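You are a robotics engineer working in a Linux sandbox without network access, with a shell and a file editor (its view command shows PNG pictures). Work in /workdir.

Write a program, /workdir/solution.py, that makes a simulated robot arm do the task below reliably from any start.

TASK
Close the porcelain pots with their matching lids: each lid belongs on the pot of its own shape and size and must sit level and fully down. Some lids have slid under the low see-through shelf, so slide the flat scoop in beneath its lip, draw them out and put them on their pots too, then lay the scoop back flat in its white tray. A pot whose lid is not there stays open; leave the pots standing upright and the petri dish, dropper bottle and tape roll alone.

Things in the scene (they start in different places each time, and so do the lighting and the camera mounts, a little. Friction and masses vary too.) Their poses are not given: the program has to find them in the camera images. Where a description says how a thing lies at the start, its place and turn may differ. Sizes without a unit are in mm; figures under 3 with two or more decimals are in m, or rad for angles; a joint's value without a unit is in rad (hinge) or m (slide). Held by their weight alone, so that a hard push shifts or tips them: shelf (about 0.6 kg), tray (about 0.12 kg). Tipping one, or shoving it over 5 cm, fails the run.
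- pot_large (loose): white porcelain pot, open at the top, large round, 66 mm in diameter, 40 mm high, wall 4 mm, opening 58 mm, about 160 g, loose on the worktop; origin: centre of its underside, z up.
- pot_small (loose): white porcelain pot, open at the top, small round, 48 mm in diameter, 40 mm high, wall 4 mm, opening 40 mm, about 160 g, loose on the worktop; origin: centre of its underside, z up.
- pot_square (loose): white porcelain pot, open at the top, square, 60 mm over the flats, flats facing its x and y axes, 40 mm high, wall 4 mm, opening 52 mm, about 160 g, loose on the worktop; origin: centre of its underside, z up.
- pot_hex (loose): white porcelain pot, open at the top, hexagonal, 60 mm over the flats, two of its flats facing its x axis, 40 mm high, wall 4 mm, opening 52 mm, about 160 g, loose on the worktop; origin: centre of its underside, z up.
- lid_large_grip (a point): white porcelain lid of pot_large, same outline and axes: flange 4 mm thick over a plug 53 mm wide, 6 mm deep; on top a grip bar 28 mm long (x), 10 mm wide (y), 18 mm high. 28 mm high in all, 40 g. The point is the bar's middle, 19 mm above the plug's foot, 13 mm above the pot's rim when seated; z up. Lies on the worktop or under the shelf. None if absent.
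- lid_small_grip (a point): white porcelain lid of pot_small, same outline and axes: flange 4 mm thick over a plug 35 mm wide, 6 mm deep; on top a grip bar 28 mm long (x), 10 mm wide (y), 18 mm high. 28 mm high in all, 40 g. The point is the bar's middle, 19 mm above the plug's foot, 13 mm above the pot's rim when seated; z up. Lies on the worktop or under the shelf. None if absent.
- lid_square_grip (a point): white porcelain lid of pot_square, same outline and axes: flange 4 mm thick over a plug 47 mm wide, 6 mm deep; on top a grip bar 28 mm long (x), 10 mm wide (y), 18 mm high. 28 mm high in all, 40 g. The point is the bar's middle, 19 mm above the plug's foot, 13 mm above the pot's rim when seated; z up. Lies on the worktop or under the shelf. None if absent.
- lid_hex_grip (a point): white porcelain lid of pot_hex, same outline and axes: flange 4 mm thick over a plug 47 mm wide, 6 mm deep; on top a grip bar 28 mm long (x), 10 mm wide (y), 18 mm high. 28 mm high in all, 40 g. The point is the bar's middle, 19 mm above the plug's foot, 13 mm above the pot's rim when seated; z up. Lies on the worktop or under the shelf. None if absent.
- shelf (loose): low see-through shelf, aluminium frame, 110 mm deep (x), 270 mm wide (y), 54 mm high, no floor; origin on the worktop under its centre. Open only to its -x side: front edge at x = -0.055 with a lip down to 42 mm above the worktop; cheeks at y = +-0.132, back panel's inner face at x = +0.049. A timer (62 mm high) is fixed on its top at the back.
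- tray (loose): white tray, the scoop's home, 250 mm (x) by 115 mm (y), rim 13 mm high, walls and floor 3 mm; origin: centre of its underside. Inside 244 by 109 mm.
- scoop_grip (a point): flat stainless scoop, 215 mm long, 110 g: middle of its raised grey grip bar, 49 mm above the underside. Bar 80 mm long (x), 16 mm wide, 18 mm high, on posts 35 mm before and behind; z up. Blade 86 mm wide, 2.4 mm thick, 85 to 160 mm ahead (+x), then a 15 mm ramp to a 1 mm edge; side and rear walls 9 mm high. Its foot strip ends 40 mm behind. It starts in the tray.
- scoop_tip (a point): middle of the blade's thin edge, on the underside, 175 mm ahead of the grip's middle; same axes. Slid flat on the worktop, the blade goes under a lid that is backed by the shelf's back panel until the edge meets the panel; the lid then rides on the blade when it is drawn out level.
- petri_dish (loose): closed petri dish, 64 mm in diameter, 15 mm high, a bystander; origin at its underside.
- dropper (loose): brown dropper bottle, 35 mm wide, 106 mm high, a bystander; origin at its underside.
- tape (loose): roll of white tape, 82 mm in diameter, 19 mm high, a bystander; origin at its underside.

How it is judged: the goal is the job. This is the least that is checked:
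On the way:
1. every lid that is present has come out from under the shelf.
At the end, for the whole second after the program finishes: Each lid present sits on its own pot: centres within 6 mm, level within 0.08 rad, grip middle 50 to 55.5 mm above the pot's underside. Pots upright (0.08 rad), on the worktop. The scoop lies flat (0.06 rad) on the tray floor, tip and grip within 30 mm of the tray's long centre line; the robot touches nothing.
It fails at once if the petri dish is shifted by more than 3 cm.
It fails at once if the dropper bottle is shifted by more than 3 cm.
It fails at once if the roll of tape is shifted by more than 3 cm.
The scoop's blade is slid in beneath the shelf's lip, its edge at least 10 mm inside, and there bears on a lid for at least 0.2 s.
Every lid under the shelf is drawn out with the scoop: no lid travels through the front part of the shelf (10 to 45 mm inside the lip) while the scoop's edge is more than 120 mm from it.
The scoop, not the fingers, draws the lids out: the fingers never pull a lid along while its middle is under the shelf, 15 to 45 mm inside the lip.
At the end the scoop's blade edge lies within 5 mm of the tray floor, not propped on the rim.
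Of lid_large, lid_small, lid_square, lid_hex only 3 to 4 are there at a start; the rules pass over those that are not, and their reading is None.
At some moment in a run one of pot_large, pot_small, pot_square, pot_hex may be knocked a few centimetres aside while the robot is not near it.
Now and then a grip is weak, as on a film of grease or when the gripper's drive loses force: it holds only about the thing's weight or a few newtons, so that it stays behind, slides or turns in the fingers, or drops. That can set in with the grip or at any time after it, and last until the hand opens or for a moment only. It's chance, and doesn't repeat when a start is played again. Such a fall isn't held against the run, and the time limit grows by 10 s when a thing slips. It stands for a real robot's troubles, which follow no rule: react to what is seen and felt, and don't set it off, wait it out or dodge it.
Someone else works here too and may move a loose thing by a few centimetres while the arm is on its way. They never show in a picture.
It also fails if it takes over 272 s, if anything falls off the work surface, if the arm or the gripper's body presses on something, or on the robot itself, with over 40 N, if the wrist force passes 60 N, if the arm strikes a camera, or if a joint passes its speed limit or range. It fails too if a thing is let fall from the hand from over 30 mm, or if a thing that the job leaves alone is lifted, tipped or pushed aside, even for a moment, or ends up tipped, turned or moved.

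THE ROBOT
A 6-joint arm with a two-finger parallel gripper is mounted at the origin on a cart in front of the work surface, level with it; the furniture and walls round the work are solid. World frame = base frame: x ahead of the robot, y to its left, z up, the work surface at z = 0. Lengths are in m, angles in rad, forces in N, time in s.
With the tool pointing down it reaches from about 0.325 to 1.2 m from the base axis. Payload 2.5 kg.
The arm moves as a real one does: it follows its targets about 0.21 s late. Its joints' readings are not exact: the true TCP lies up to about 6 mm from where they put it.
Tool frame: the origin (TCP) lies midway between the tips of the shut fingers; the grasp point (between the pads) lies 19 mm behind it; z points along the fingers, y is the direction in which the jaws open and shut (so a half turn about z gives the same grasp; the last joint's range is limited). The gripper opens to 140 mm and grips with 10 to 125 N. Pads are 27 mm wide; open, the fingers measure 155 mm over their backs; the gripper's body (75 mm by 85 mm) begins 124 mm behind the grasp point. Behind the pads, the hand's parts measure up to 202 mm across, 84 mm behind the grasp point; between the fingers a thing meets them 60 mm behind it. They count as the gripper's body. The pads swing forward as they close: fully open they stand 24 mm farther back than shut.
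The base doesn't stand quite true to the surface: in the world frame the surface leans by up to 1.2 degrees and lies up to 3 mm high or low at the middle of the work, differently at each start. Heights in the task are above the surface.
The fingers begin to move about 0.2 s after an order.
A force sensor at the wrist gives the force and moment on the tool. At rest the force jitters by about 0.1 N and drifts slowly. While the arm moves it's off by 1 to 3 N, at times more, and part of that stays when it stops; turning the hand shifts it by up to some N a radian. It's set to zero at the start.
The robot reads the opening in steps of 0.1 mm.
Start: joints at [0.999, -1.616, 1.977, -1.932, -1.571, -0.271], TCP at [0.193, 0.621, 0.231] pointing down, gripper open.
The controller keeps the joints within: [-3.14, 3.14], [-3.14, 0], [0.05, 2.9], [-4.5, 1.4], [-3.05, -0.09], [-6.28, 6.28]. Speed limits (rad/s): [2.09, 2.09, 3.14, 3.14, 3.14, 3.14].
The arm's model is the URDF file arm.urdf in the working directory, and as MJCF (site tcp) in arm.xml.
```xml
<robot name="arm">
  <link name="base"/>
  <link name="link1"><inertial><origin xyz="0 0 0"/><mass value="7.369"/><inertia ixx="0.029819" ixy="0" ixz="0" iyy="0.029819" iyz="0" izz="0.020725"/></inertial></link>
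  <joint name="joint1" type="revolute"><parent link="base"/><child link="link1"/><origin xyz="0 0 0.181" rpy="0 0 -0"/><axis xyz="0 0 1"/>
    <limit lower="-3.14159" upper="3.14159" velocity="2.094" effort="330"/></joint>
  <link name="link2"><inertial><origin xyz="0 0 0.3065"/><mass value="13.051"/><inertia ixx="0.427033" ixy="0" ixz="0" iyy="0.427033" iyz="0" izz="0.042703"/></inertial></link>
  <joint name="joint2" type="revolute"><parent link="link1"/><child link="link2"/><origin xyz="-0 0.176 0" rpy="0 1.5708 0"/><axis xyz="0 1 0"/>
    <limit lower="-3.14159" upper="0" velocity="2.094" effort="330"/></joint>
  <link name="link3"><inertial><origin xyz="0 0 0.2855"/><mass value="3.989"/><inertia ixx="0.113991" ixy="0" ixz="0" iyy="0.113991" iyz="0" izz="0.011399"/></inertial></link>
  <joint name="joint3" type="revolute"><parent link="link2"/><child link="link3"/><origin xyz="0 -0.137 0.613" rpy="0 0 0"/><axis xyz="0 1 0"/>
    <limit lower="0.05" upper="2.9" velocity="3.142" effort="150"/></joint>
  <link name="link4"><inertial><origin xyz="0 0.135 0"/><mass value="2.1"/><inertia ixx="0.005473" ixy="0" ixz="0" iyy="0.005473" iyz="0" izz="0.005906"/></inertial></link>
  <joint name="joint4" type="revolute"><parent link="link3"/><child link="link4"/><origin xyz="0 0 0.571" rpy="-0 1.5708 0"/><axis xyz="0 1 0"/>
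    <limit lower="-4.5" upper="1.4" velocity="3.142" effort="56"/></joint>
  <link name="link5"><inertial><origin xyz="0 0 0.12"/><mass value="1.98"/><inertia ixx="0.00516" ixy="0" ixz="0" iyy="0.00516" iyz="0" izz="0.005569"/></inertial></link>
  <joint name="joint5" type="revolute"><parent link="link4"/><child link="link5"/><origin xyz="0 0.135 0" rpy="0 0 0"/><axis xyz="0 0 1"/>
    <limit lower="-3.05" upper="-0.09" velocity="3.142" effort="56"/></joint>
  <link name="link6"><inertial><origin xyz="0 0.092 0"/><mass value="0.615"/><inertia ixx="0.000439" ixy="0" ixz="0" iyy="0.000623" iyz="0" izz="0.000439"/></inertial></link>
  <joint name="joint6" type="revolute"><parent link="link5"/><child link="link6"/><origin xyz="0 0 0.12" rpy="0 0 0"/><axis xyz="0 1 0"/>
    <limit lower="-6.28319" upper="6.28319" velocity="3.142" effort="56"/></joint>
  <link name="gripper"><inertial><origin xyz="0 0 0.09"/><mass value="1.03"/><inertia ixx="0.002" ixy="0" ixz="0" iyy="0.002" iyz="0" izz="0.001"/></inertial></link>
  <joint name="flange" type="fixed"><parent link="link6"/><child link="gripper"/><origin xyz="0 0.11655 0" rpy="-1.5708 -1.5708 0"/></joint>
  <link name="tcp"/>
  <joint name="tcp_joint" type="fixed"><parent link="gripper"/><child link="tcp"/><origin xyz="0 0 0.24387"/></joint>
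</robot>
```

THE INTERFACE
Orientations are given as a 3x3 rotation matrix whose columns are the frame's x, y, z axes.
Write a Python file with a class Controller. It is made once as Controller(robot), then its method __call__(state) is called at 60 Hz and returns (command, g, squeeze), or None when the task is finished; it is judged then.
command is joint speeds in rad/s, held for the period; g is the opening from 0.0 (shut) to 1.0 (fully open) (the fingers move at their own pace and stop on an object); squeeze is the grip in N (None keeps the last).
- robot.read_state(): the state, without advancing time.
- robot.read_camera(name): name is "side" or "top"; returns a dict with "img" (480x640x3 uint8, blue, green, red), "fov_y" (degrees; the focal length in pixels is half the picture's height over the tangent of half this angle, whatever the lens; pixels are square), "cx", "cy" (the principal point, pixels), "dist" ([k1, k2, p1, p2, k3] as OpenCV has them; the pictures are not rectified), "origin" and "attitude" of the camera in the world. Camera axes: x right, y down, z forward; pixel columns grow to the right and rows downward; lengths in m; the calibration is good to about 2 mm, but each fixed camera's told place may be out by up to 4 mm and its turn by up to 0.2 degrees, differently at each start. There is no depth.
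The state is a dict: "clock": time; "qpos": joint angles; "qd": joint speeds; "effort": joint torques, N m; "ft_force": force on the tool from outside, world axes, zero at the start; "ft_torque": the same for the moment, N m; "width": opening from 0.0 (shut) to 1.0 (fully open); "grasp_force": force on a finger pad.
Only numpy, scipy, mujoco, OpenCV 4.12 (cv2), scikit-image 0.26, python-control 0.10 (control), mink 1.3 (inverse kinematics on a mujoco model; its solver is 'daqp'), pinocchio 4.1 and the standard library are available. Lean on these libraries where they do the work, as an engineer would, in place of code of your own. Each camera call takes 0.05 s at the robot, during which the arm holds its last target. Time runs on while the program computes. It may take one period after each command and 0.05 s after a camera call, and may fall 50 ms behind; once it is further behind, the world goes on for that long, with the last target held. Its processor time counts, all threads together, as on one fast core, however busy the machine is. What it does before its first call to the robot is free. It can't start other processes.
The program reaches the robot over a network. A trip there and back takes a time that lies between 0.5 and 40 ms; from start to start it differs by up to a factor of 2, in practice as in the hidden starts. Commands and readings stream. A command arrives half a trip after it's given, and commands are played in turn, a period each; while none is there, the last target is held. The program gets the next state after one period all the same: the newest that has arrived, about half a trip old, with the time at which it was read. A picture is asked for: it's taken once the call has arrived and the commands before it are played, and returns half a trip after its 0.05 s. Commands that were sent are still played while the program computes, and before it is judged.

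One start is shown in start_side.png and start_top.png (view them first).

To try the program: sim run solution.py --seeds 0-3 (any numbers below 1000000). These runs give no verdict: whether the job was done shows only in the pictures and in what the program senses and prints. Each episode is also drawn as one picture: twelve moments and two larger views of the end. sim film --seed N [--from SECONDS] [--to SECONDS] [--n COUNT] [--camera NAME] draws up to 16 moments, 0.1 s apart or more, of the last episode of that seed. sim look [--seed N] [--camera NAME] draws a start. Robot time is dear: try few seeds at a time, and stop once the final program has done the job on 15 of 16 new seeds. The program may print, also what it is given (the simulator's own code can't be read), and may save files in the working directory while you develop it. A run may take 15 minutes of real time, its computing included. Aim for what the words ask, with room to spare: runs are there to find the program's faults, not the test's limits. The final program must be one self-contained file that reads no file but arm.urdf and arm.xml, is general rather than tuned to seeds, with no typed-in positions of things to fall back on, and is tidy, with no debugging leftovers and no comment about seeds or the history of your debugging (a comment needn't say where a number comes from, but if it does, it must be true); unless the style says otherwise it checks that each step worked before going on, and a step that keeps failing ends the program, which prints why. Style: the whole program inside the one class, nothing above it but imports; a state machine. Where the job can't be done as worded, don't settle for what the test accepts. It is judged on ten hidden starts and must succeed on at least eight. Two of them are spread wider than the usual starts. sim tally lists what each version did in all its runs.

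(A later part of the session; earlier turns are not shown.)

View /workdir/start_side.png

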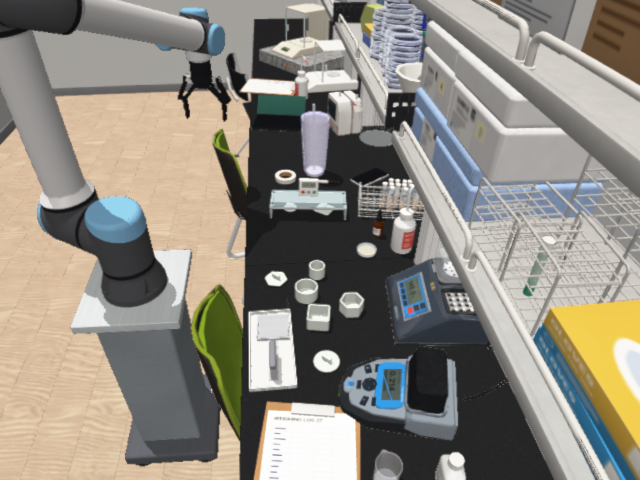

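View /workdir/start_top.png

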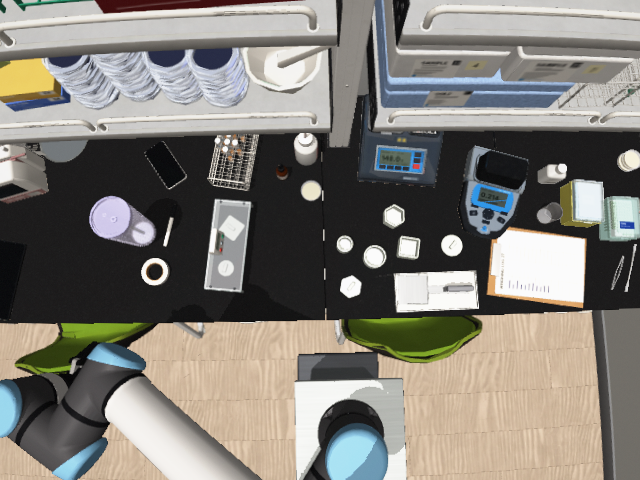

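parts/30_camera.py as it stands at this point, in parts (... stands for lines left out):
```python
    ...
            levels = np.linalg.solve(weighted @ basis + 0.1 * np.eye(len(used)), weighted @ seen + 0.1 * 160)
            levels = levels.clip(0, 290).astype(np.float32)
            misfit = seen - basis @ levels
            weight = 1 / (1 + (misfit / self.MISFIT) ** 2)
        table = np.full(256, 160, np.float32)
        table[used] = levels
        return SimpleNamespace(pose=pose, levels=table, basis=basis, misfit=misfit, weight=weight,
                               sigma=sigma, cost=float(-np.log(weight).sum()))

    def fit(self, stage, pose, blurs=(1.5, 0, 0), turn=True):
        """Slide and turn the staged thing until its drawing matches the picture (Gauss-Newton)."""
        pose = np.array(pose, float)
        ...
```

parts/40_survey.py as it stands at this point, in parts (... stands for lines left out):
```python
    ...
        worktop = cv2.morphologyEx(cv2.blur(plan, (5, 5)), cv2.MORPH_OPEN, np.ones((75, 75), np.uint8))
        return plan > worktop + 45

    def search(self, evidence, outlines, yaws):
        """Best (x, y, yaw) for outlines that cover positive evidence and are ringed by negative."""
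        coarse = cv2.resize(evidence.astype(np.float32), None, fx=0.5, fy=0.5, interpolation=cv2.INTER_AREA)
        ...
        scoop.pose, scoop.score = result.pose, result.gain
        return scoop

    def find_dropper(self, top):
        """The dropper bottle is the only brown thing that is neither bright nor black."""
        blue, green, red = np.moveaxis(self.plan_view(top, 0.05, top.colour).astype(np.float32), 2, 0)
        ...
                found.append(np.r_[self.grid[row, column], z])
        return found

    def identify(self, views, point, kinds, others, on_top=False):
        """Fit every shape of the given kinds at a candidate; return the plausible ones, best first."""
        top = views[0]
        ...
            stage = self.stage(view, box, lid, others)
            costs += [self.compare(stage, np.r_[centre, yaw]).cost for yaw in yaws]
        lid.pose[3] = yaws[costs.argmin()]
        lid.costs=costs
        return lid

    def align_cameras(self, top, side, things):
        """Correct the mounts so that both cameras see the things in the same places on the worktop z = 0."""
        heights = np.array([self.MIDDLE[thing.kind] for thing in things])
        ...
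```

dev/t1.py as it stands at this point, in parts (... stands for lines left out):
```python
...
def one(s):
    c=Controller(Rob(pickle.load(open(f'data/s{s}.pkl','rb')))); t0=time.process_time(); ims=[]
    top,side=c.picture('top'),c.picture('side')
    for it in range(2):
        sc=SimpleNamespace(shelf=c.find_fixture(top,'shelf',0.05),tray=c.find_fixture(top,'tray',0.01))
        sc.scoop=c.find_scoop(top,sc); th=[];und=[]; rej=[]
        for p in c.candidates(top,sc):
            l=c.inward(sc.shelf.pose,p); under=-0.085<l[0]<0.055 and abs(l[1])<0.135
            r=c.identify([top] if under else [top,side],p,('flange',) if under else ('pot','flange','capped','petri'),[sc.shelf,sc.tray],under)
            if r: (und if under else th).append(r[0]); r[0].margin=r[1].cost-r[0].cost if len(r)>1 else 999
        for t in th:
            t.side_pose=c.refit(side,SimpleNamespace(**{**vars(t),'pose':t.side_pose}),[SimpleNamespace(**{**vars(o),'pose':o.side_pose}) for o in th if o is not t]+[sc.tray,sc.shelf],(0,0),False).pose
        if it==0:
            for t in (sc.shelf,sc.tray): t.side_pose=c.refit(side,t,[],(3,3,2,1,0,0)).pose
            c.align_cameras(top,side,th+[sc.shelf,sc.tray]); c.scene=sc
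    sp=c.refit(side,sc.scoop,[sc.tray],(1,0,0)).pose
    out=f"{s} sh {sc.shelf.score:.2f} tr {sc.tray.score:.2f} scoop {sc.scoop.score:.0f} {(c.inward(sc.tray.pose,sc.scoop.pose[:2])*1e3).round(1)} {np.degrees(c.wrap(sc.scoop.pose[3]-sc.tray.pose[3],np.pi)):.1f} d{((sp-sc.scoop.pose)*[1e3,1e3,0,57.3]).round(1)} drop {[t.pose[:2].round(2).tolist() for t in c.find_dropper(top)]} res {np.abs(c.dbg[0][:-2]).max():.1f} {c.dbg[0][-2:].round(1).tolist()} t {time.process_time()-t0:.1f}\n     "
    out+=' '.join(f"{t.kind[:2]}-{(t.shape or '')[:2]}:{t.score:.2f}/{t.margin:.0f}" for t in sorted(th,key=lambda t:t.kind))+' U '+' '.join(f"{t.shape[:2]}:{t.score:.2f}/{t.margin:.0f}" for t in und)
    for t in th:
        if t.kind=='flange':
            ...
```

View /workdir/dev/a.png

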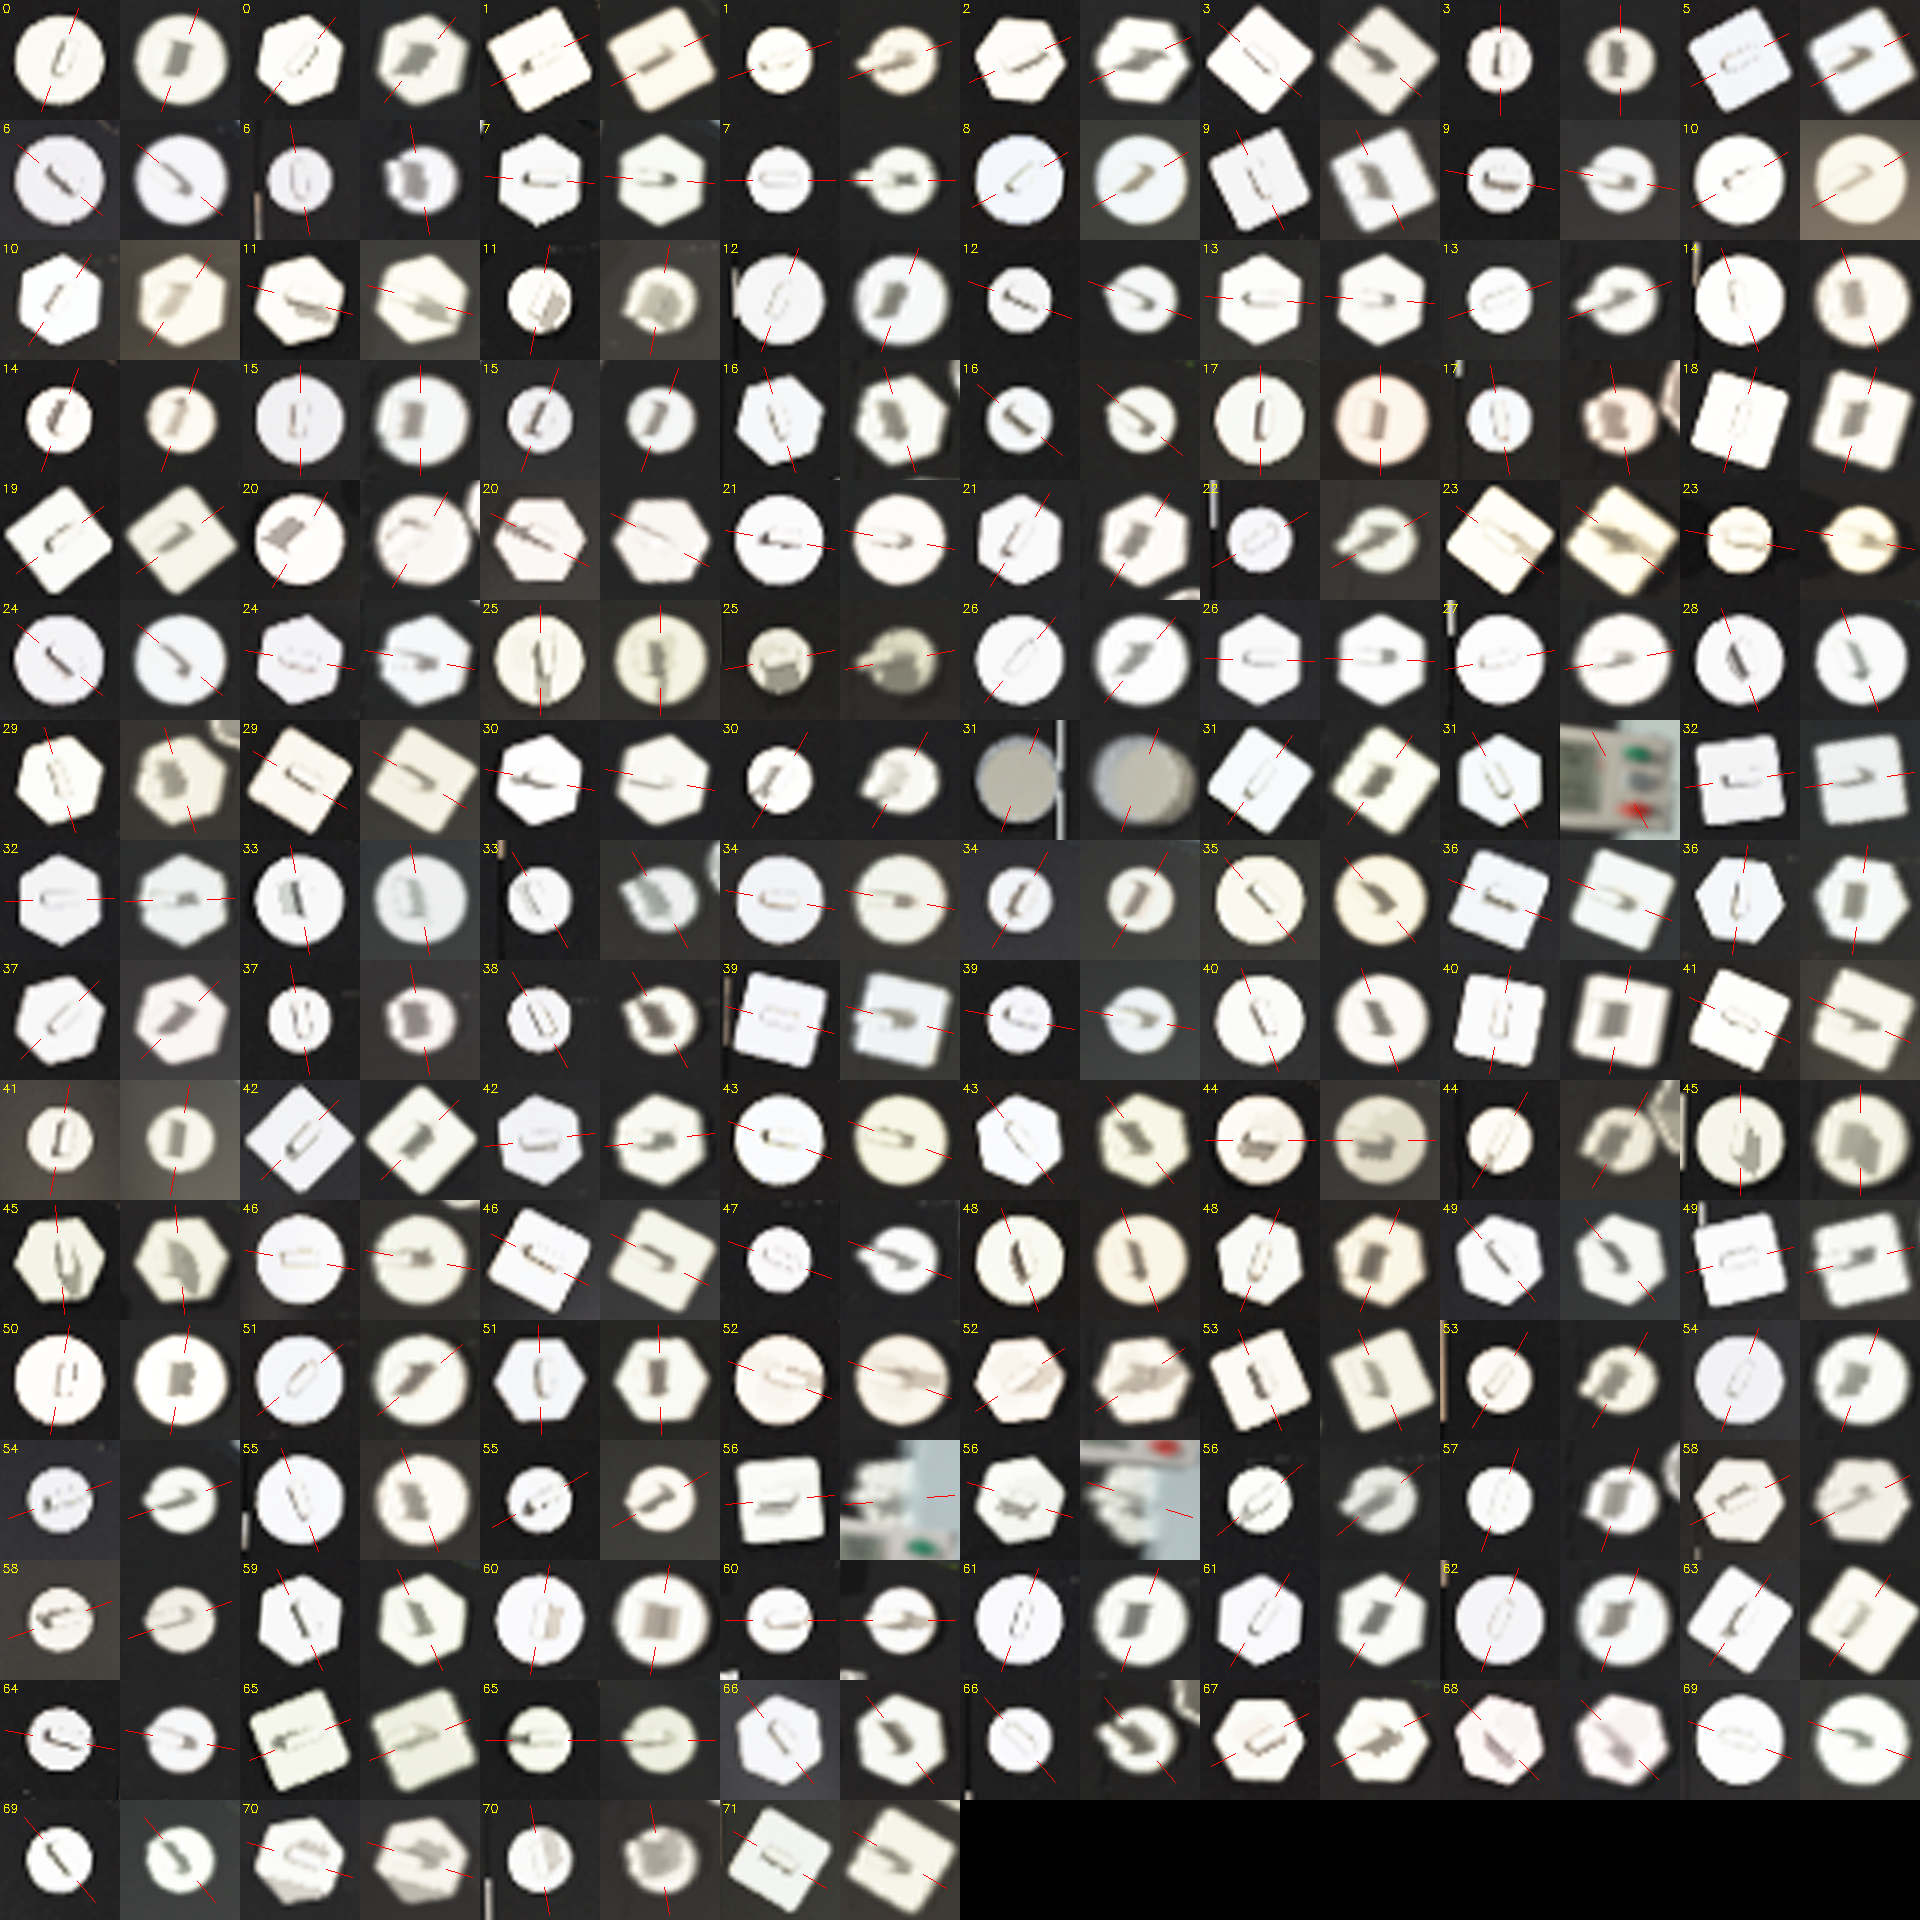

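```bash
cd /workdir; python - <<'E'
s=open('parts/30_camera.py').read()
s=s.replace("(misfit / self.MISFIT) ** 2","(misfit / (self.MISFIT * (1 + 2 * blur))) ** 2")
a=s.index("    def fit(self"); 
s=s[:a]+'''    def fit(self, stage, pose, blurs=(1.0, 0), turn=True):
        """Slide and turn the staged thing until its drawing matches the picture, from blurred to sharp."""
        pose = np.array(pose, float)
        size = np.abs(stage.thing.model.points[:, :2]).max()
        steps = np.diag([0.001, 0.001, 0, 0.001 / size])[[0, 1, 3] if turn else [0, 1]]
        for blur in blurs:
            for _ in range(5):
                now = self.compare(stage, pose, blur)
                slopes = []
                for step in steps:
                    ahead, back = (cv2.LUT(self.draw(stage, pose + way * step), now.levels) for way in (1, -1))
                    change = cv2.resize((ahead - back) / 2, stage.seen.shape[::-1], interpolation=cv2.INTER_AREA)
                    slopes.append(cv2.GaussianBlur(change, (0, 0), now.sigma).ravel())
                system = np.c_[np.transpose(slopes), now.basis].astype(float)
                weighted = system.T * now.weight
                damping = np.r_[np.full(len(steps), 30.0), np.full(now.basis.shape[1], 0.1)]
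                update = np.linalg.solve(weighted @ system + np.diag(damping), weighted @ now.misfit)[:len(steps)]
                pose += (1.3 * update).clip(-6, 6) @ steps
                if np.abs(update).max() < 0.12 + 0.4 * blur:
                    break
        return self.compare(stage, pose)

    def refit(self, view, thing, others, blurs=(1.0, 0), turn=True, on_top=False):
        """Fit a thing from its present pose; `gain` is how much of the picture it explains."""
        box = self.window(view, self.outward(thing.pose, thing.model.points), 3 + 2 * max(blurs))
        stage = self.stage(view, box, thing, others, on_top)
        result = self.fit(stage, thing.pose, blurs, turn)
        result.gain = self.compare(stage, None).cost - result.cost
        return result

'''
open('parts/30_camera.py','w').write(s)

s=open('parts/40_survey.py').read()
a=s.index("    def search"); b=s.index("    def find_dropper")
s=s[:a]+'''    def search(self, cues, yaws, allowed=True):
        """Best (score, x, y, yaw) for cues (map, outline, ringed): true inside the outline, false round it."""
        maps = [cv2.resize(2 * np.float32(cue[0]) - 1, None, fx=0.5, fy=0.5, interpolation=cv2.INTER_AREA)
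                for cue in cues]
        allowed = np.broadcast_to(allowed, self.grid.shape[:2])[::2, ::2]
        found = []
        for yaw in yaws:
            score = 0
            for evidence, (_, outline, ringed) in zip(maps, cues):
                half = int(np.linalg.norm(outline, axis=1).max() / (2 * self.CELL)) + 4
                corners = self.turned(outline, yaw)[:, ::-1] / (2 * self.CELL) + half
                inside = np.zeros((2 * half + 1, 2 * half + 1), np.uint8)
                cv2.fillConvexPoly(inside, np.rint(corners * 16).astype(np.int32), 1, shift=4)
                kernel = 2.0 * inside - cv2.dilate(inside, np.ones((5, 5), np.uint8), iterations=int(ringed))
                score += cv2.filter2D(evidence, -1, kernel / np.abs(kernel).sum(), borderType=cv2.BORDER_CONSTANT)
            _, best, _, (column, row) = cv2.minMaxLoc(score * allowed / len(cues))
            found.append((best, *(self.grid[2 * row, 2 * column] + self.CELL / 2), yaw))
        return max(found)

    def find_fixture(self, top, kind):
        """Find the shelf or the tray by its outline; of the shelf's two headings, the one that fits better."""
        known = getattr(self.scene, kind, None)
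        yaws = known.pose[3] + np.radians(np.arange(-24, 25, 4)) if known else np.radians(np.arange(0, 180, 4))
        outline = self.models[kind, None].solids[0][0]
        score, x, y, yaw = self.search([(self.bright(top, self.MIDDLE[kind]), outline, True)], yaws)
        halves = (0, np.pi) if kind == 'shelf' and not known else (0,)
        fits = [self.refit(top, self.thing(kind, None, (x, y, 0, yaw + half)), []) for half in halves]
        thing = self.thing(kind, None, max(fits, key=lambda result: result.gain).pose)
        thing.score = score
        return thing

    def find_scoop(self, top, scene):
        """Find the scoop by its grey bar and bright blade, near where it was last, at first in the tray."""
        known = self.scene.scoop if self.scene else scene.tray
        yaws = known.pose[3] + np.radians(np.arange(-48, 49, 4) if self.scene else np.arange(0, 360, 5))
        plan = self.plan_view(top, 0.056, top.colour)
        grey = (plan.min(2) > 65) & (plan.max(2) < 195) & (np.ptp(plan, axis=2) < 45)
        blade = self.models['scoop', None].solids[0][0]
        cues = [(grey, self.rect(-0.040, 0.040, -0.007, 0.007), True), (self.bright(top, 0.005), blade, False)]
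        score, x, y, yaw = self.search(cues, yaws, np.linalg.norm(self.grid - known.pose[:2], axis=2) < 0.13)
        scoop = self.thing('scoop', None, (x, y, 0, yaw))
        if (np.abs(self.inward(scene.tray.pose, self.outward(scoop.pose, [0.0675, 0]))) < (0.06, 0.04)).all():
            scoop.pose[2] = 0.003
        scoop.pose = self.refit(top, scoop, [scene.tray, scene.shelf], (1.0, 0, 0)).pose
        scoop.score = score
        return scoop

'''+s[b:]
a=s.index("    def identify"); b=s.index("    def sides")
s=s[:a]+'''    def reach_of(self, point):
        return np.vstack([np.c_[point[:2] + self.polygon(0.088), np.full(24, z)] for z in (0, 0.04)])

    def guesses(self, top, point, kinds, others, on_top=False):
        """Fit every shape of the given kinds at a candidate; return the plausible ones, best first."""
        box = self.window(top, self.reach_of(point), 2)
        rough = []
        for kind, shape in self.models:
            if kind in kinds:
                thing = self.thing(kind, shape, np.r_[self.along_ray(top, point, self.MIDDLE[kind])[:2], 0, 0])
                stage = self.stage(top, box, thing, others, on_top)
                sides = self.sides(thing)
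                yaws = np.radians(np.arange(0, 360 / sides, 15)) if sides else [0]
                rough.append((min((self.compare(stage, thing.pose + [0, 0, 0, yaw], 1.0) for yaw in yaws),
                                  key=lambda result: result.cost), stage))
        empty = self.compare(stage, None).cost
        things = []
        for start, stage in sorted(rough, key=lambda guess: guess[0].cost)[:6]:
            thing = stage.thing
            result = self.fit(stage, start.pose, turn=self.sides(thing) > 0)
            thing.pose, thing.cost, thing.score = result.pose, result.cost, 1 - result.cost / empty
            if thing.score > (0.3 if on_top else 0.6):
                things.append(thing)
        return sorted(things, key=lambda thing: thing.cost)[:4]

    def yellowness(self, top, point):
        patch = top.colour[tuple(np.rint(self.project(top, point)).astype(int)[::-1])].astype(float)
        return (patch[2] - patch[0]) / patch[2]

    def identify(self, top, side, groups, scene):
        """Choose one guess of each group, now heeding the side picture too."""
        white = self.yellowness(top, self.outward(scene.tray.pose, [0, 0.049, 0.003]))
        for group in groups:
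            others = [other[0] for other in groups if other is not group] + [scene.tray, scene.scoop, scene.shelf]
            box = self.window(side, self.reach_of(group[0].pose), 3)
            for thing in group:
                result = self.fit(self.stage(side, box, thing, others), thing.pose, turn=False)
                thing.side_pose = result.pose
                thing.cost += result.cost
                if thing.kind == 'petri':
                    tint = self.yellowness(top, thing.pose[:3] + [0, 0, 0.01]) - white
                    thing.cost += np.clip(1500 * (0.05 - tint), -70, 70)
                    thing.tint=tint
            group.sort(key=lambda thing: thing.cost)
        return [group[0] for group in groups]

'''+s[b:]
a=s.index("    def align_cameras")
s=s[:a]+'''    def offset_in_side_view(self, side, things):
        """Before the cameras are aligned: set each thing's `side_pose`, starting from the shift of them all."""
        shift = np.zeros(4)
        for blurs in ((3.0, 1.0), (1.0, 0)):
            shifted = [self.thing(thing.kind, thing.shape, thing.pose + shift) for thing in things]
            for thing, copy in zip(things, shifted):
                others = [other for other in shifted if other is not copy]
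                copy.pose = thing.side_pose = self.refit(side, copy, others, blurs, turn=False).pose
            shift = np.median([thing.side_pose - thing.pose for thing in things], axis=0)

'''+s[a:]
s=s.replace("        lid.costs=costs\n","")
open('parts/40_survey.py','w').write(s)
s=open('dev/t1.py').read()
a=s.index("    for it in range(2)"); b=s.index("    sp=c.refit")
s=s[:a]+'''    for it in range(2):
        sc=SimpleNamespace(shelf=c.find_fixture(top,'shelf'),tray=c.find_fixture(top,'tray'))
        sc.scoop=c.find_scoop(top,sc); gr=[];und=[]
        for p in c.candidates(top,sc):
            l=c.inward(sc.shelf.pose,p); under=-0.085<l[0]<0.055 and abs(l[1])<0.135
            r=c.guesses(top,p,('flange',) if under else ('pot','flange','capped','petri'),[sc.shelf,sc.tray,sc.scoop],under)
            if r and under: und.append(r[0]); r[0].margin=r[1].cost-r[0].cost if len(r)>1 else 999
            elif r: gr.append(r)
        if it==0:
            th=[g[0] for g in gr]+[sc.shelf,sc.tray]
            c.offset_in_side_view(side,th); c.align_cameras(top,side,th); c.scene=sc
        else:
            th=c.identify(top,side,gr,sc)
            for r in gr: r[0].margin=r[1].cost-r[0].cost if len(r)>1 else 999
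'''+s[b:]
s=s.replace("(1,0,0)).pose","(1,0)).pose").replace("scoop {sc.scoop.score:.0f}","scoop {sc.scoop.score:.2f}").replace("drop {[t.pose[:2].round(2).tolist() for t in c.find_dropper(top)]} res {np.abs(c.dbg[0][:-2]).max():.1f} {c.dbg[0][-2:].round(1).tolist()}","dr{len(c.find_dropper(top))} res {np.abs(c.dbg[0][-2:]).max():.1f}").replace("/{t.margin:.0f}\" for t in sorted","/{t.margin:.0f}/{np.abs(t.side_pose-t.pose).max()*1e3:.1f}\" for t in sorted")
open('dev/t1.py','w').write(s)
E
OMP_NUM_THREADS=1 python dev/t1.py "range(72)" | sed 's/0\.\([0-9][0-9]\)\//\1\//g'
```

```text
0 sh 0.94 tr 0.93 scoop 0.89 [-66.    4.9] -2.3 d[ 0.9 -1.8  0.   0.5] dr1 res 0.6 t 2.6
     fl-la:96/125/0.2 fl-he:97/219/0.2 pe-:97/150/0.2 po-la:96/271/0.3 po-sq:95/446/0.3 po-he:95/222/0.7 po-sm:81/181/0.2 U sq:75/67 sm:57/999
1 sh 0.95 tr 0.95 scoop 0.82 [-66.8  -5. ] 0.5 d[-1.9 -0.3  0.  -1.1] dr1 res 3.1 t 2.6
     fl-sq:95/532/0.8 fl-sm:95/120/0.6 pe-:95/168/1.3 po-la:93/262/0.2 po-sq:90/460/0.2 po-he:92/246/0.2 po-sm:89/307/0.2 U la:84/38 he:74/41
2 sh 0.92 tr 0.92 scoop 0.87 [-70.7   2.3] -1.5 d[ 1.4 -2.   0.   0.6] dr1 res 0.8 t 2.4
     fl-he:94/140/0.4 pe-:91/173/0.9 po-la:86/265/0.2 po-sq:85/349/0.4 po-he:89/286/0.1 po-sm:65/999/0.2 U la:71/17 sq:71/84
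3 sh 0.90 tr 0.90 scoop 0.92 [-63.2  -5.7] 0.3 d[ 0.3 -0.3  0.   0.4] dr1 res 0.6 t 2.7
     fl-sq:96/390/1.9 fl-sm:92/168/0.6 pe-:95/131/0.7 po-la:94/275/0.6 po-sq:95/561/0.1 po-he:90/229/1.2 po-sm:92/187/0.3 U la:73/18
4 sh 0.95 tr 0.95 scoop 0.86 [-59.1   2. ] 0.1 d[ 0.8 -3.   0.  -0.7] dr1 res 0.4 t 2.6
     pe-:92/185/0.6 po-la:96/338/0.4 po-sq:95/516/0.5 po-he:97/232/0.4 po-sm:93/208/0.4 U sq:81/83 he:70/45
5 sh 0.94 tr 0.93 scoop 0.86 [-72.9   4.9] -1.4 d[-0.3 -1.7  0.   0.6] dr1 res 0.2 t 2.4
     fl-sq:96/391/1.0 pe-:97/186/0.4 po-la:94/343/0.3 po-sq:93/613/0.1 po-he:95/207/0.3 po-sm:88/306/0.1 U he:77/51
6 sh 0.94 tr 0.94 scoop 0.86 [-66.   -4.7] 1.1 d[-1.5  0.7  0.  -0. ] dr1 res 3.5 t 2.4
     fl-la:93/196/0.2 fl-sm:90/135/0.8 pe-:97/212/0.4 po-la:95/233/0.2 po-sq:95/610/0.3 po-he:94/215/0.4 po-sm:94/279/0.3 U sq:79/93 he:80/50
7 sh 0.93 tr 0.92 scoop 0.89 [-62.7  -0.4] -0.9 d[ 0.2 -0.5  0.   0.3] dr1 res 2.8 t 2.6
     fl-he:86/265/0.5 fl-sm:96/142/0.9 pe-:92/124/0.3 po-la:93/357/0.3 po-sq:95/446/0.4 po-he:96/230/0.3 po-sm:94/282/0.2 U la:73/12 sq:70/58
8 sh 0.92 tr 0.94 scoop 0.89 [-73.8  -1.2] -0.8 d[ 0.6 -0.1  0.   0.7] dr1 res 0.8 t 2.5
     fl-la:96/252/0.2 pe-:98/174/0.4 po-la:96/265/0.5 po-sq:95/549/0.2 po-he:96/269/0.2 po-sm:95/143/0.6 U sq:71/70 sm:69/999
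9 sh 0.92 tr 0.93 scoop 0.73 [  11.9 -120.3] 81.5 d[-1.5 -5.   0.  -2. ] dr1 res 0.5 t 2.4
     fl-sq:95/317/1.8 fl-sm:89/187/0.3 pe-:96/188/0.5 po-la:92/236/0.2 po-he:93/218/1.2 po-sm:88/293/0.1 U la:77/34
10 sh 0.94 tr 0.94 scoop 0.91 [-68.6   4.1] -0.9 d[0.3 0.2 0.  1. ] dr1 res 0.3 t 2.4
     fl-la:97/168/0.1 fl-he:95/185/0.8 pe-:97/190/3.0 po-sq:93/466/0.4 po-la:93/246/0.5 po-he:91/203/0.2 po-sm:93/142/1.1 U sm:69/999
11 sh 0.93 tr 0.95 scoop 0.82 [-63.8   2.3] 0.5 d[0.7 2.  0.  0.4] dr1 res 1.9 t 2.7
     fl-he:93/219/0.3 fl-sm:85/95/1.4 pe-:86/193/3.3 po-la:87/226/0.1 po-sq:88/242/0.2 po-he:84/248/0.8 po-sm:90/244/0.1 U la:83/45
12 sh 0.94 tr 0.92 scoop 0.86 [-61.9   4.3] 0.8 d[ 0.6 -0.4  0.  -0.1] dr1 res 2.7 t 2.7
     fl-la:95/141/0.5 fl-sm:90/239/0.4 pe-:98/208/0.5 po-la:92/229/0.8 po-he:93/247/0.3 po-sq:96/512/0.1 po-sm:89/679/0.2 U he:79/56 sq:78/96
13 sh 0.94 tr 0.93 scoop 0.89 [-60.6   5.3] 1.2 d[ 0.2 -0.8  0.   0.7] dr1 res 0.3 t 2.5
     fl-he:96/271/0.2 fl-sm:90/117/1.0 pe-:92/136/0.7 po-la:95/311/0.2 po-he:96/251/0.1 po-sq:95/368/0.4 po-sm:84/293/0.1 U sq:70/66 la:55/10
14 sh 0.93 tr 0.95 scoop 0.76 [-66.   -4.4] -4.0 d[-1.4 -3.3  0.   3.3] dr1 res 0.7 t 2.6
     fl-la:93/154/0.6 fl-sm:78/204/0.6 pe-:96/154/4.0 po-la:91/270/0.6 po-he:92/303/0.1 po-sq:91/319/0.5 po-sm:74/232/0.5 U he:78/47 sq:65/68
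15 sh 0.94 tr 0.92 scoop 0.84 [-68.    5.3] 2.2 d[ 0.5  0.1  0.  -0.2] dr1 res 1.5 t 2.6
     fl-la:93/141/1.1 fl-sm:78/186/0.4 pe-:97/181/0.2 po-la:93/269/0.4 po-sq:94/620/0.2 po-he:95/229/0.6 po-sm:94/216/1.0 U he:67/49
16 sh 0.93 tr 0.95 scoop 0.84 [-73.9   4.2] 1.5 d[-0.5 -1.2  0.  -0.7] dr1 res 1.8 t 2.5
     fl-he:94/216/0.3 fl-sm:88/226/0.2 pe-:95/133/1.2 po-la:94/289/0.1 po-sq:94/627/0.3 po-he:94/228/0.3 po-sm:74/186/0.2 U la:75/15 sq:84/71
17 sh 0.94 tr 0.91 scoop 0.80 [-63.4  -5.2] 0.8 d[-2.3 -0.7  0.  -1.5] dr1 res 4.3 t 2.6
     fl-la:93/150/0.3 fl-sm:91/125/1.3 pe-:93/131/1.0 po-la:94/297/0.4 po-sq:93/336/0.3 po-he:94/233/0.4 po-sm:89/251/0.1 U sq:80/90 he:72/39
18 sh 0.92 tr 0.94 scoop 0.87 [-67.5  -6.5] 1.8 d[-0.1 -0.8  0.   0.3] dr1 res 1.1 t 2.5
     fl-sq:96/267/1.0 pe-:97/140/1.3 po-la:95/276/0.3 po-sq:94/522/0.3 po-he:92/243/0.6 po-sm:94/176/0.6 U la:76/32 sm:62/999
19 sh 0.94 tr 0.93 scoop 0.86 [-69.9   3. ] -0.5 d[-0.7 -0.2  0.   0.9] dr1 res 0.1 t 2.3
     fl-sq:96/543/0.1 pe-:97/159/0.9 po-la:94/267/0.8 po-sq:93/387/0.9 po-he:93/226/0.3 po-sm:86/217/0.3 U la:61/19 sm:56/999
20 sh 0.95 tr 0.89 scoop 0.74 [-62.3  28. ] -1.5 d[  7.4 -16.3   0.   11.3] dr1 res 1.0 t 2.7
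     fl-la:89/180/1.0 fl-he:88/156/0.2 pe-:92/140/1.0 po-la:87/255/0.9 po-sq:86/400/0.9 po-he:80/278/0.4 po-sm:83/230/0.2 U sq:79/88 sm:62/999
21 sh 0.93 tr 0.92 scoop 0.86 [-60.    2.4] 1.4 d[ 0.3 -0.5  0.  -0.6] dr1 res 1.4 t 2.4
     fl-la:93/183/0.6 fl-he:95/193/1.2 pe-:96/179/1.5 po-la:87/304/0.7 po-he:87/277/0.1 po-sq:84/510/0.2 po-sm:76/208/0.1 U sq:74/74
22 sh 0.95 tr 0.93 scoop 0.88 [-74.5  -0.3] -1.4 d[ 0.5 -0.1  0.  -0. ] dr1 res 4.6 t 2.3
     fl-sm:87/114/0.4 pe-:94/165/0.3 po-la:96/226/0.4 po-sq:93/464/0.5 po-he:96/245/0.3 po-sm:93/489/0.1 U la:77/26 sq:71/28
23 sh 0.93 tr 0.94 scoop 0.84 [-70.3  -0.2] -0.9 d[-0.4  3.1  0.  -0.4] dr1 res 2.7 t 2.4
     fl-sq:95/358/1.0 fl-sm:87/245/0.5 pe-:96/152/0.5 po-la:90/299/0.6 po-sq:90/336/0.3 po-he:92/228/0.4 po-sm:83/178/0.3 U he:67/42
24 sh 0.92 tr 0.92 scoop 0.77 [-57.9   7.1] 2.8 d[ 1.2 -5.3  0.  -3.6] dr1 res 0.7 t 2.7
     fl-la:93/139/1.5 fl-he:95/206/0.4 pe-:89/160/0.9 po-la:89/255/0.1 po-sq:92/452/0.5 po-he:93/278/0.3 po-sm:86/680/0.9 U sq:83/90
25 sh 0.92 tr 0.92 scoop 0.83 [-67.6  -1. ] -1.2 d[ 0.5 -1.7  0.   3.8] dr1 res 0.5 t 2.8
     fl-la:90/107/1.9 fl-sm:72/30/2.2 pe-:93/79/2.9 po-la:91/239/0.9 po-sq:88/309/0.5 po-he:92/268/0.1 po-sm:85/256/0.2 U sq:73/66
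26 sh 0.94 tr 0.94 scoop 0.87 [-67.5  -5.7] 0.2 d[1.3 0.2 0.  0.2] dr1 res 0.7 t 2.6
     fl-la:97/189/0.4 fl-he:97/300/0.4 pe-:89/192/0.7 po-la:93/256/0.1 po-sq:94/495/0.1 po-he:96/167/0.7 po-sm:94/144/0.8 U sq:86/104 sm:62/999
27 sh 0.94 tr 0.93 scoop 0.80 [-64.    8.9] 2.0 d[ 1.4 -7.2  0.  -3.8] dr1 res 0.6 t 2.2
     fl-la:92/183/0.1 pe-:97/188/0.4 po-la:93/277/0.4 po-sq:91/606/0.6 po-he:91/257/0.3 po-sm:89/335/0.3 U he:78/32 sm:64/999
28 sh 0.94 tr 0.91 scoop 0.76 [-67.4   4.4] 1.8 d[-0.9 -0.1  0.  -1.1] dr1 res 0.4 t 2.5
     fl-la:91/276/0.1 pe-:95/163/1.4 po-la:92/258/0.4 po-sq:91/661/0.4 po-he:92/260/0.1 po-sm:91/227/0.6 U he:70/43 sm:70/999
29 sh 0.95 tr 0.93 scoop 0.87 [-65.9  -3.8] 0.5 d[ -0.1 -10.    0.    0.7] dr1 res 1.2 t 2.5
     fl-he:96/176/0.7 fl-sq:94/358/1.8 pe-:93/178/5.7 po-la:90/244/1.3 po-sq:93/458/0.3 po-he:95/215/0.3 po-sm:94/246/0.2 U sm:67/999
30 sh 0.94 tr 0.94 scoop 0.83 [-67.9   1.2] 2.4 d[-1.6 -2.2  0.  -2. ] dr1 res 4.7 t 2.4
     fl-he:92/186/0.8 fl-sm:90/112/1.1 pe-:95/212/4.1 po-sq:82/463/0.5 po-la:84/253/0.2 po-he:82/304/0.2 po-sm:87/200/0.5 U la:79/34 sq:78/81
31 sh 0.93 tr 0.94 scoop 0.71 [-56.9  -0.3] 5.0 d[-1.5 -3.5  0.  -4.1] dr1 res 1.2 t 2.4
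     fl-sq:96/327/0.5 fl-he:96/17/0.0 pe-:86/100/0.4 po-la:90/247/0.2 po-he:88/299/0.6 po-sq:89/509/0.7 po-sm:81/999/0.0 U sm:54/999
32 sh 0.94 tr 0.94 scoop 0.86 [-62.5  -1. ] -0.2 d[ 0.8 -0.5  0.   1. ] dr1 res 0.3 t 2.6
     fl-sq:95/404/0.1 fl-he:96/254/0.9 pe-:98/174/0.6 po-la:95/310/0.3 po-he:94/223/0.5 po-sq:95/363/0.3 po-sm:95/305/0.5 U sm:68/999
33 sh 0.95 tr 0.92 scoop 0.86 [-69.9   0. ] -2.1 d[ 0.7 -1.7  0.   0.5] dr1 res 1.2 t 2.5
     fl-la:89/241/0.8 fl-sm:88/99/0.1 pe-:95/189/3.2 po-la:90/232/1.1 po-sq:89/488/0.1 po-he:89/262/0.6 po-sm:89/161/1.0 U he:71/52
34 sh 0.94 tr 0.92 scoop 0.87 [-64.8   6.7] 2.8 d[ 0.5 -2.5  0.  -2.3] dr1 res 2.3 t 2.6
     fl-la:96/63/0.1 fl-sm:85/150/0.1 pe-:94/139/0.2 po-la:92/273/0.1 po-sq:93/480/0.2 po-he:86/204/0.2 po-sm:82/244/0.1 U sq:81/75 he:70/35
35 sh 0.91 tr 0.92 scoop 0.90 [-62.7   2.7] -0.9 d[ 1.  -1.1  0.   0.5] dr1 res 0.5 t 2.4
     fl-la:94/173/0.3 pe-:98/155/0.6 po-la:94/216/0.6 po-he:95/219/0.5 po-sq:94/443/0.2 po-sm:90/180/0.3 U he:63/39 sm:43/999
36 sh 0.94 tr 0.92 scoop 0.84 [-66.   -3.8] -0.6 d[-0.2 -5.7  0.  -0.2] dr1 res 0.3 t 2.5
     fl-sq:91/391/1.6 fl-he:94/178/0.1 pe-:96/175/0.6 po-la:96/239/1.0 po-sq:93/489/0.6 po-he:96/220/0.2 po-sm:77/243/0.1 U la:76/18 sm:79/999
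37 sh 0.94 tr 0.94 scoop 0.88 [-72.6  -4.7] 1.0 d[ 0.3 -0.9  0.   0. ] dr1 res 2.8 t 2.6
     fl-he:97/311/0.1 fl-sm:92/135/0.5 pe-:96/205/1.2 po-la:95/228/0.7 po-sq:90/504/0.3 po-he:92/242/0.4 po-sm:87/248/0.5 U sq:79/105 la:69/20
38 sh 0.92 tr 0.94 scoop 0.91 [-68.5   0.3] -2.1 d[ 0.8 -1.3  0.   0.4] dr1 res 2.8 t 2.5
     fl-sm:91/146/0.2 pe-:95/194/0.9 po-la:93/237/0.5 po-sq:93/521/0.1 po-he:93/239/0.3 po-sm:94/333/0.3 U sq:80/99 he:67/34
39 sh 0.94 tr 0.91 scoop 0.92 [-59.7   0.7] 1.4 d[ 1.4 -0.3  0.   0.4] dr1 res 3.7 t 2.5
     fl-sq:94/248/0.2 fl-sm:93/199/0.3 pe-:96/198/0.3 po-la:96/255/0.4 po-he:96/184/0.3 po-sq:95/428/0.4 po-sm:95/241/0.3 U la:85/59 he:80/60
40 sh 0.89 tr 0.94 scoop 0.87 [-67.2   2.6] -1.5 d[ 0.8 -0.1  0.   0.1] dr1 res 0.2 t 2.5
     fl-la:95/145/0.3 fl-sq:95/222/0.6 pe-:93/132/0.7 po-la:95/269/0.2 po-sq:93/429/0.9 po-he:93/253/0.4 po-sm:91/197/0.4 U he:68/93
41 sh 0.94 tr 0.95 scoop 0.85 [-69.4   1.2] 2.1 d[-0.4 -1.   0.  -0.6] dr0 res 0.8 t 2.8
     fl-sq:96/336/0.8 fl-sm:84/130/0.7 pe-:95/139/0.8 po-la:95/277/0.5 po-sq:91/533/0.2 po-he:95/229/0.5 po-sm:87/267/0.3 U he:76/30 la:61/8
42 sh 0.93 tr 0.94 scoop 0.73 [-64.1   1.4] 0.9 d[ 1.4 -9.6  0.   0.8] dr1 res 0.5 t 2.7
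     fl-sq:93/479/0.3 fl-he:95/185/0.7 pe-:96/165/0.4 po-la:92/267/0.4 po-sq:91/493/0.5 po-he:91/234/0.4 po-sm:88/254/0.0 U la:71/7 sm:64/999
43 sh 0.95 tr 0.94 scoop 0.83 [-68.7  -2.5] 2.1 d[ 0.1 -0.2  0.   0.4] dr1 res 1.8 t 2.4
     fl-la:95/267/0.3 fl-he:96/207/0.3 pe-:95/152/1.3 po-la:94/308/0.1 po-he:94/273/0.2 po-sq:94/361/0.5 po-sm:85/261/0.1 U sq:76/81
44 sh 0.95 tr 0.93 scoop 0.84 [-63.9   2.1] 0.1 d[-0.2 -1.1  0.   0.3] dr1 res 5.0 t 2.6
     fl-la:90/181/0.4 fl-sm:92/94/1.2 pe-:92/125/0.8 po-sq:84/383/0.2 po-la:85/214/0.2 po-he:81/260/0.9 po-sm:87/235/0.3 U he:77/41 sq:72/75
45 sh 0.92 tr 0.95 scoop 0.81 [-70.7   2.8] 2.2 d[ 0.1 -0.2  0.   0.1] dr1 res 0.5 t 2.8
     fl-la:86/152/0.5 fl-he:90/266/0.7 pe-:97/198/4.0 po-la:86/232/0.1 po-sq:85/289/0.7 po-he:88/259/0.2 po-sm:93/198/0.2 U sq:66/30 sm:74/999
46 sh 0.93 tr 0.93 scoop 0.82 [-52.1   0.8] -1.4 d[  0.5 -13.7   0.    2.3] dr1 res 3.7 t 2.6
     fl-la:93/128/0.3 fl-sq:88/366/0.8 pe-:96/135/0.5 po-la:92/307/0.3 po-sq:92/578/0.3 po-he:93/267/0.3 po-sm:92/206/0.2 U he:63/37 sm:74/999
47 sh 0.95 tr 0.96 scoop 0.86 [-67.1  -4.6] 1.3 d[-0.5 -1.5  0.   0.3] dr1 res 2.0 t 2.3
     fl-sm:93/156/0.3 pe-:91/156/1.5 po-la:96/324/0.1 po-sq:96/696/0.2 po-he:93/190/0.7 po-sm:96/233/0.4 U la:78/21 he:85/45
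48 sh 0.93 tr 0.93 scoop 0.83 [-64.   -2.9] -2.2 d[-1.2  0.4  0.  -0.3] dr1 res 1.1 t 2.5
     fl-la:92/116/0.5 fl-he:95/170/0.7 pe-:88/202/0.6 po-la:89/239/0.4 po-sq:88/522/0.3 po-he:89/262/0.3 po-sm:83/320/0.1 U sq:67/34 sm:71/999
49 sh 0.93 tr 0.94 scoop 0.77 [-59.3  -8.7] -1.4 d[-0.4 -8.1  0.   3.1] dr1 res 0.7 t 2.7
     fl-sq:94/232/0.8 fl-he:94/223/0.4 pe-:97/120/0.7 po-la:94/252/0.2 po-he:91/215/0.5 po-sq:91/345/0.2 po-sm:89/638/0.2 U la:74/23
50 sh 0.93 tr 0.94 scoop 0.91 [-69.8  -3.8] 0.7 d[ 0.7 -1.1  0.  -0.3] dr1 res 0.6 t 2.6
     fl-la:95/150/0.5 pe-:95/151/0.8 po-la:88/253/0.3 po-sq:88/330/0.4 po-he:88/229/0.3 po-sm:84/145/0.4 U he:72/31 sm:58/999
51 sh 0.93 tr 0.93 scoop 0.84 [-69.6  -2. ] 1.0 d[0.4 0.2 0.  1.2] dr1 res 0.8 t 2.5
     fl-la:96/155/0.3 fl-he:96/199/0.4 pe-:96/181/0.8 po-la:93/292/0.1 po-sq:95/445/0.2 po-he:94/246/0.4 po-sm:90/164/0.5 U sm:60/999
52 sh 0.96 tr 0.94 scoop 0.90 [-70.2   4.6] 0.7 d[ 0.8 -2.8  0.   0.4] dr1 res 0.5 t 2.5
     fl-la:95/164/0.6 fl-he:95/172/0.1 pe-:97/166/4.8 po-la:94/264/0.6 po-he:94/281/0.1 po-sq:91/275/0.2 po-sm:93/184/0.3 U sq:83/97 sm:67/999
53 sh 0.93 tr 0.93 scoop 0.83 [-60.1   3.8] -0.2 d[-1.6 -0.8  0.  -1.4] dr1 res 0.4 t 2.6
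     fl-sq:90/404/0.7 fl-sm:82/129/0.9 pe-:89/121/2.0 po-la:92/255/0.7 po-sq:93/683/0.1 po-he:89/246/0.0 po-sm:89/361/0.3 U he:78/37 la:76/15
54 sh 0.94 tr 0.95 scoop 0.89 [-59.3   5.1] 2.2 d[-0.7 -2.1  0.  -1.5] dr1 res 0.3 t 2.7
     fl-la:96/164/0.5 fl-sm:91/201/0.3 pe-:98/161/0.7 po-la:95/279/0.4 po-sq:95/474/0.5 po-he:96/199/0.7 po-sm:94/787/0.4 U sq:78/86
55 sh 0.93 tr 0.95 scoop 0.77 [  33.6 -124.3] -69.4 d[ 6.   0.5  0.  -5.6] dr1 res 0.3 t 2.4
     fl-la:93/149/0.5 fl-sm:91/176/0.9 pe-:93/145/0.0 po-la:90/279/0.3 po-he:93/231/0.2 po-sm:89/246/0.3 U sq:72/44
56 sh 0.95 tr 0.93 scoop 0.85 [-59.9   3.7] -1.0 d[ 0.4 -1.4  0.  -0.2] dr1 res 2.1 t 2.6
     fl-sq:93/2/0.8 fl-he:93/76/0.1 fl-sm:91/111/0.7 pe-:96/157/1.6 po-la:85/260/0.1 po-he:84/282/0.1 po-sq:88/255/0.7 po-sm:89/223/0.3 U 
57 sh 0.92 tr 0.93 scoop 0.88 [-70.2  -3.8] 0.5 d[ 0.6 -0.5  0.   0.5] dr1 res 0.6 t 2.4
     fl-sm:81/120/0.4 pe-:97/213/1.1 po-sq:94/514/0.3 po-la:95/297/0.3 po-he:96/191/0.9 po-sm:93/157/0.7 U la:84/50 he:75/53
58 sh 0.92 tr 0.93 scoop 0.85 [-66.8   3.4] -0.7 d[ 1.1 -0.9  0.   0.8] dr1 res 0.2 t 2.9
     fl-he:93/150/1.3 fl-sm:89/262/0.5 pe-:98/226/4.3 po-la:91/246/0.4 po-he:88/231/0.1 po-sq:86/433/0.5 po-sm:74/999/0.3 U la:66/22 sq:72/75
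59 sh 0.94 tr 0.94 scoop 0.85 [-66.6   4.6] 1.3 d[ 0.6 -6.9  0.  -0.1] dr1 res 3.0 t 2.4
     fl-he:92/316/0.7 pe-:98/219/1.2 po-la:96/315/0.1 po-sq:92/584/0.1 po-he:96/218/0.3 po-sm:94/196/0.5 U la:80/33 sm:55/999
60 sh 0.93 tr 0.95 scoop 0.85 [-70.8  -1.1] -2.7 d[-1.8 -0.3  0.  -0.9] dr1 res 0.3 t 2.7
     fl-la:96/173/0.4 fl-sm:80/244/0.4 pe-:97/192/0.5 po-sq:89/378/0.2 po-la:87/258/0.2 po-he:89/267/0.2 po-sm:89/214/0.1 U sq:85/109
61 sh 0.94 tr 0.94 scoop 0.89 [-63.6   1.7] 0.6 d[-0.  -8.7  0.   0.3] dr1 res 0.7 t 2.6
     fl-la:95/144/0.8 fl-he:96/223/0.0 pe-:98/189/0.4 po-la:96/234/0.2 po-he:95/288/0.6 po-sq:94/488/0.5 po-sm:95/170/0.4 U sq:81/83 sm:55/999
62 sh 0.91 tr 0.93 scoop 0.95 [-64.3  -5. ] -2.5 d[1.1 0.1 0.  1.1] dr1 res 0.3 t 2.4
     fl-la:95/180/0.3 pe-:92/202/1.0 po-la:96/311/0.3 po-sq:89/302/0.3 po-he:94/205/0.5 po-sm:85/180/0.4 U he:79/52 sq:74/81
63 sh 0.93 tr 0.92 scoop 0.65 [-53.1  31. ] -14.5 d[ -7.4 -10.    0.    8.5] dr1 res 9.4 t 2.5
     fl-sq:94/475/0.1 pe-:97/192/1.9 po-la:91/269/1.1 po-he:88/274/0.9 po-sq:89/451/0.3 po-sm:88/159/0.4 U he:83/50 la:80/20
64 sh 0.94 tr 0.95 scoop 0.88 [-74.4  -5.1] 0.3 d[-0.1  2.   0.  -0.5] dr1 res 1.0 t 2.7
     fl-sm:70/288/0.2 pe-:97/225/0.9 po-la:96/283/0.6 po-sq:94/489/0.3 po-he:97/226/0.4 po-sm:91/254/0.3 U sq:82/125 he:77/65
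65 sh 0.94 tr 0.94 scoop 0.86 [-72.2  -6.1] -1.5 d[ 0.2 -2.3  0.  -0.2] dr1 res 0.3 t 2.6
     fl-sq:95/383/1.2 fl-sm:84/189/0.4 pe-:97/162/1.1 po-la:76/281/0.8 po-sq:78/401/0.3 po-he:76/268/1.0 po-sm:83/216/0.9 U la:63/20
66 sh 0.93 tr 0.90 scoop 0.87 [-57.2   0.8] 2.7 d[-1.5 -8.2  0.  -1.4] dr1 res 0.3 t 2.6
     fl-he:87/110/0.1 fl-sm:94/127/1.3 pe-:94/151/0.7 po-la:87/260/0.5 po-sq:95/519/0.4 po-he:95/236/0.5 po-sm:89/224/0.5 U la:67/5
67 sh 0.95 tr 0.94 scoop 0.83 [-73.6   6. ] -2.8 d[-0.3 -0.6  0.   0.1] dr1 res 0.3 t 2.8
     fl-he:92/347/0.3 pe-:97/129/0.5 po-la:90/288/0.2 po-sq:87/372/0.4 po-he:86/209/0.6 po-sm:78/236/0.3 U la:69/10 sm:62/999
68 sh 0.92 tr 0.94 scoop 0.88 [-66.5  -3.7] 1.0 d[-0.7  0.2  0.   0.4] dr1 res 0.4 t 2.7
     fl-he:93/141/1.0 pe-:92/162/3.9 po-la:83/255/0.1 po-sq:82/329/0.3 po-he:81/290/0.4 po-sm:90/278/0.7 U la:77/31 sq:74/43
69 sh 0.93 tr 0.93 scoop 0.86 [-75.3  -0.4] 2.0 d[-0.6  0.3  0.  -0.5] dr1 res 0.8 t 2.6
     fl-la:97/160/0.4 fl-sm:88/166/1.0 pe-:97/126/1.1 po-la:94/290/0.2 po-sq:95/482/0.5 po-he:94/249/0.2 po-sm:91/179/0.3 U he:66/28
70 sh 0.93 tr 0.94 scoop 0.88 [-64.7  -5. ] -0.8 d[ 0.6 -0.8  0.  -0.3] dr1 res 0.7 t 2.6
     fl-he:92/235/1.4 fl-sm:86/85/2.6 pe-:97/173/4.2 po-la:91/197/0.5 po-sq:91/189/0.9 po-he:88/158/0.4 po-sm:92/135/0.5 U la:87/50 sq:73/99
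71 sh 0.94 tr 0.91 scoop 0.89 [-65.4  -5.1] -0.3 d[-0.4 -0.9  0.  -0.9] dr1 res 0.5 t 2.6
     fl-sq:90/328/0.9 pe-:93/180/1.1 po-la:94/228/0.6 po-sq:92/450/0.3 po-he:87/231/0.6 po-sm:91/228/0.1 U la:85/31 sm:64/999
```

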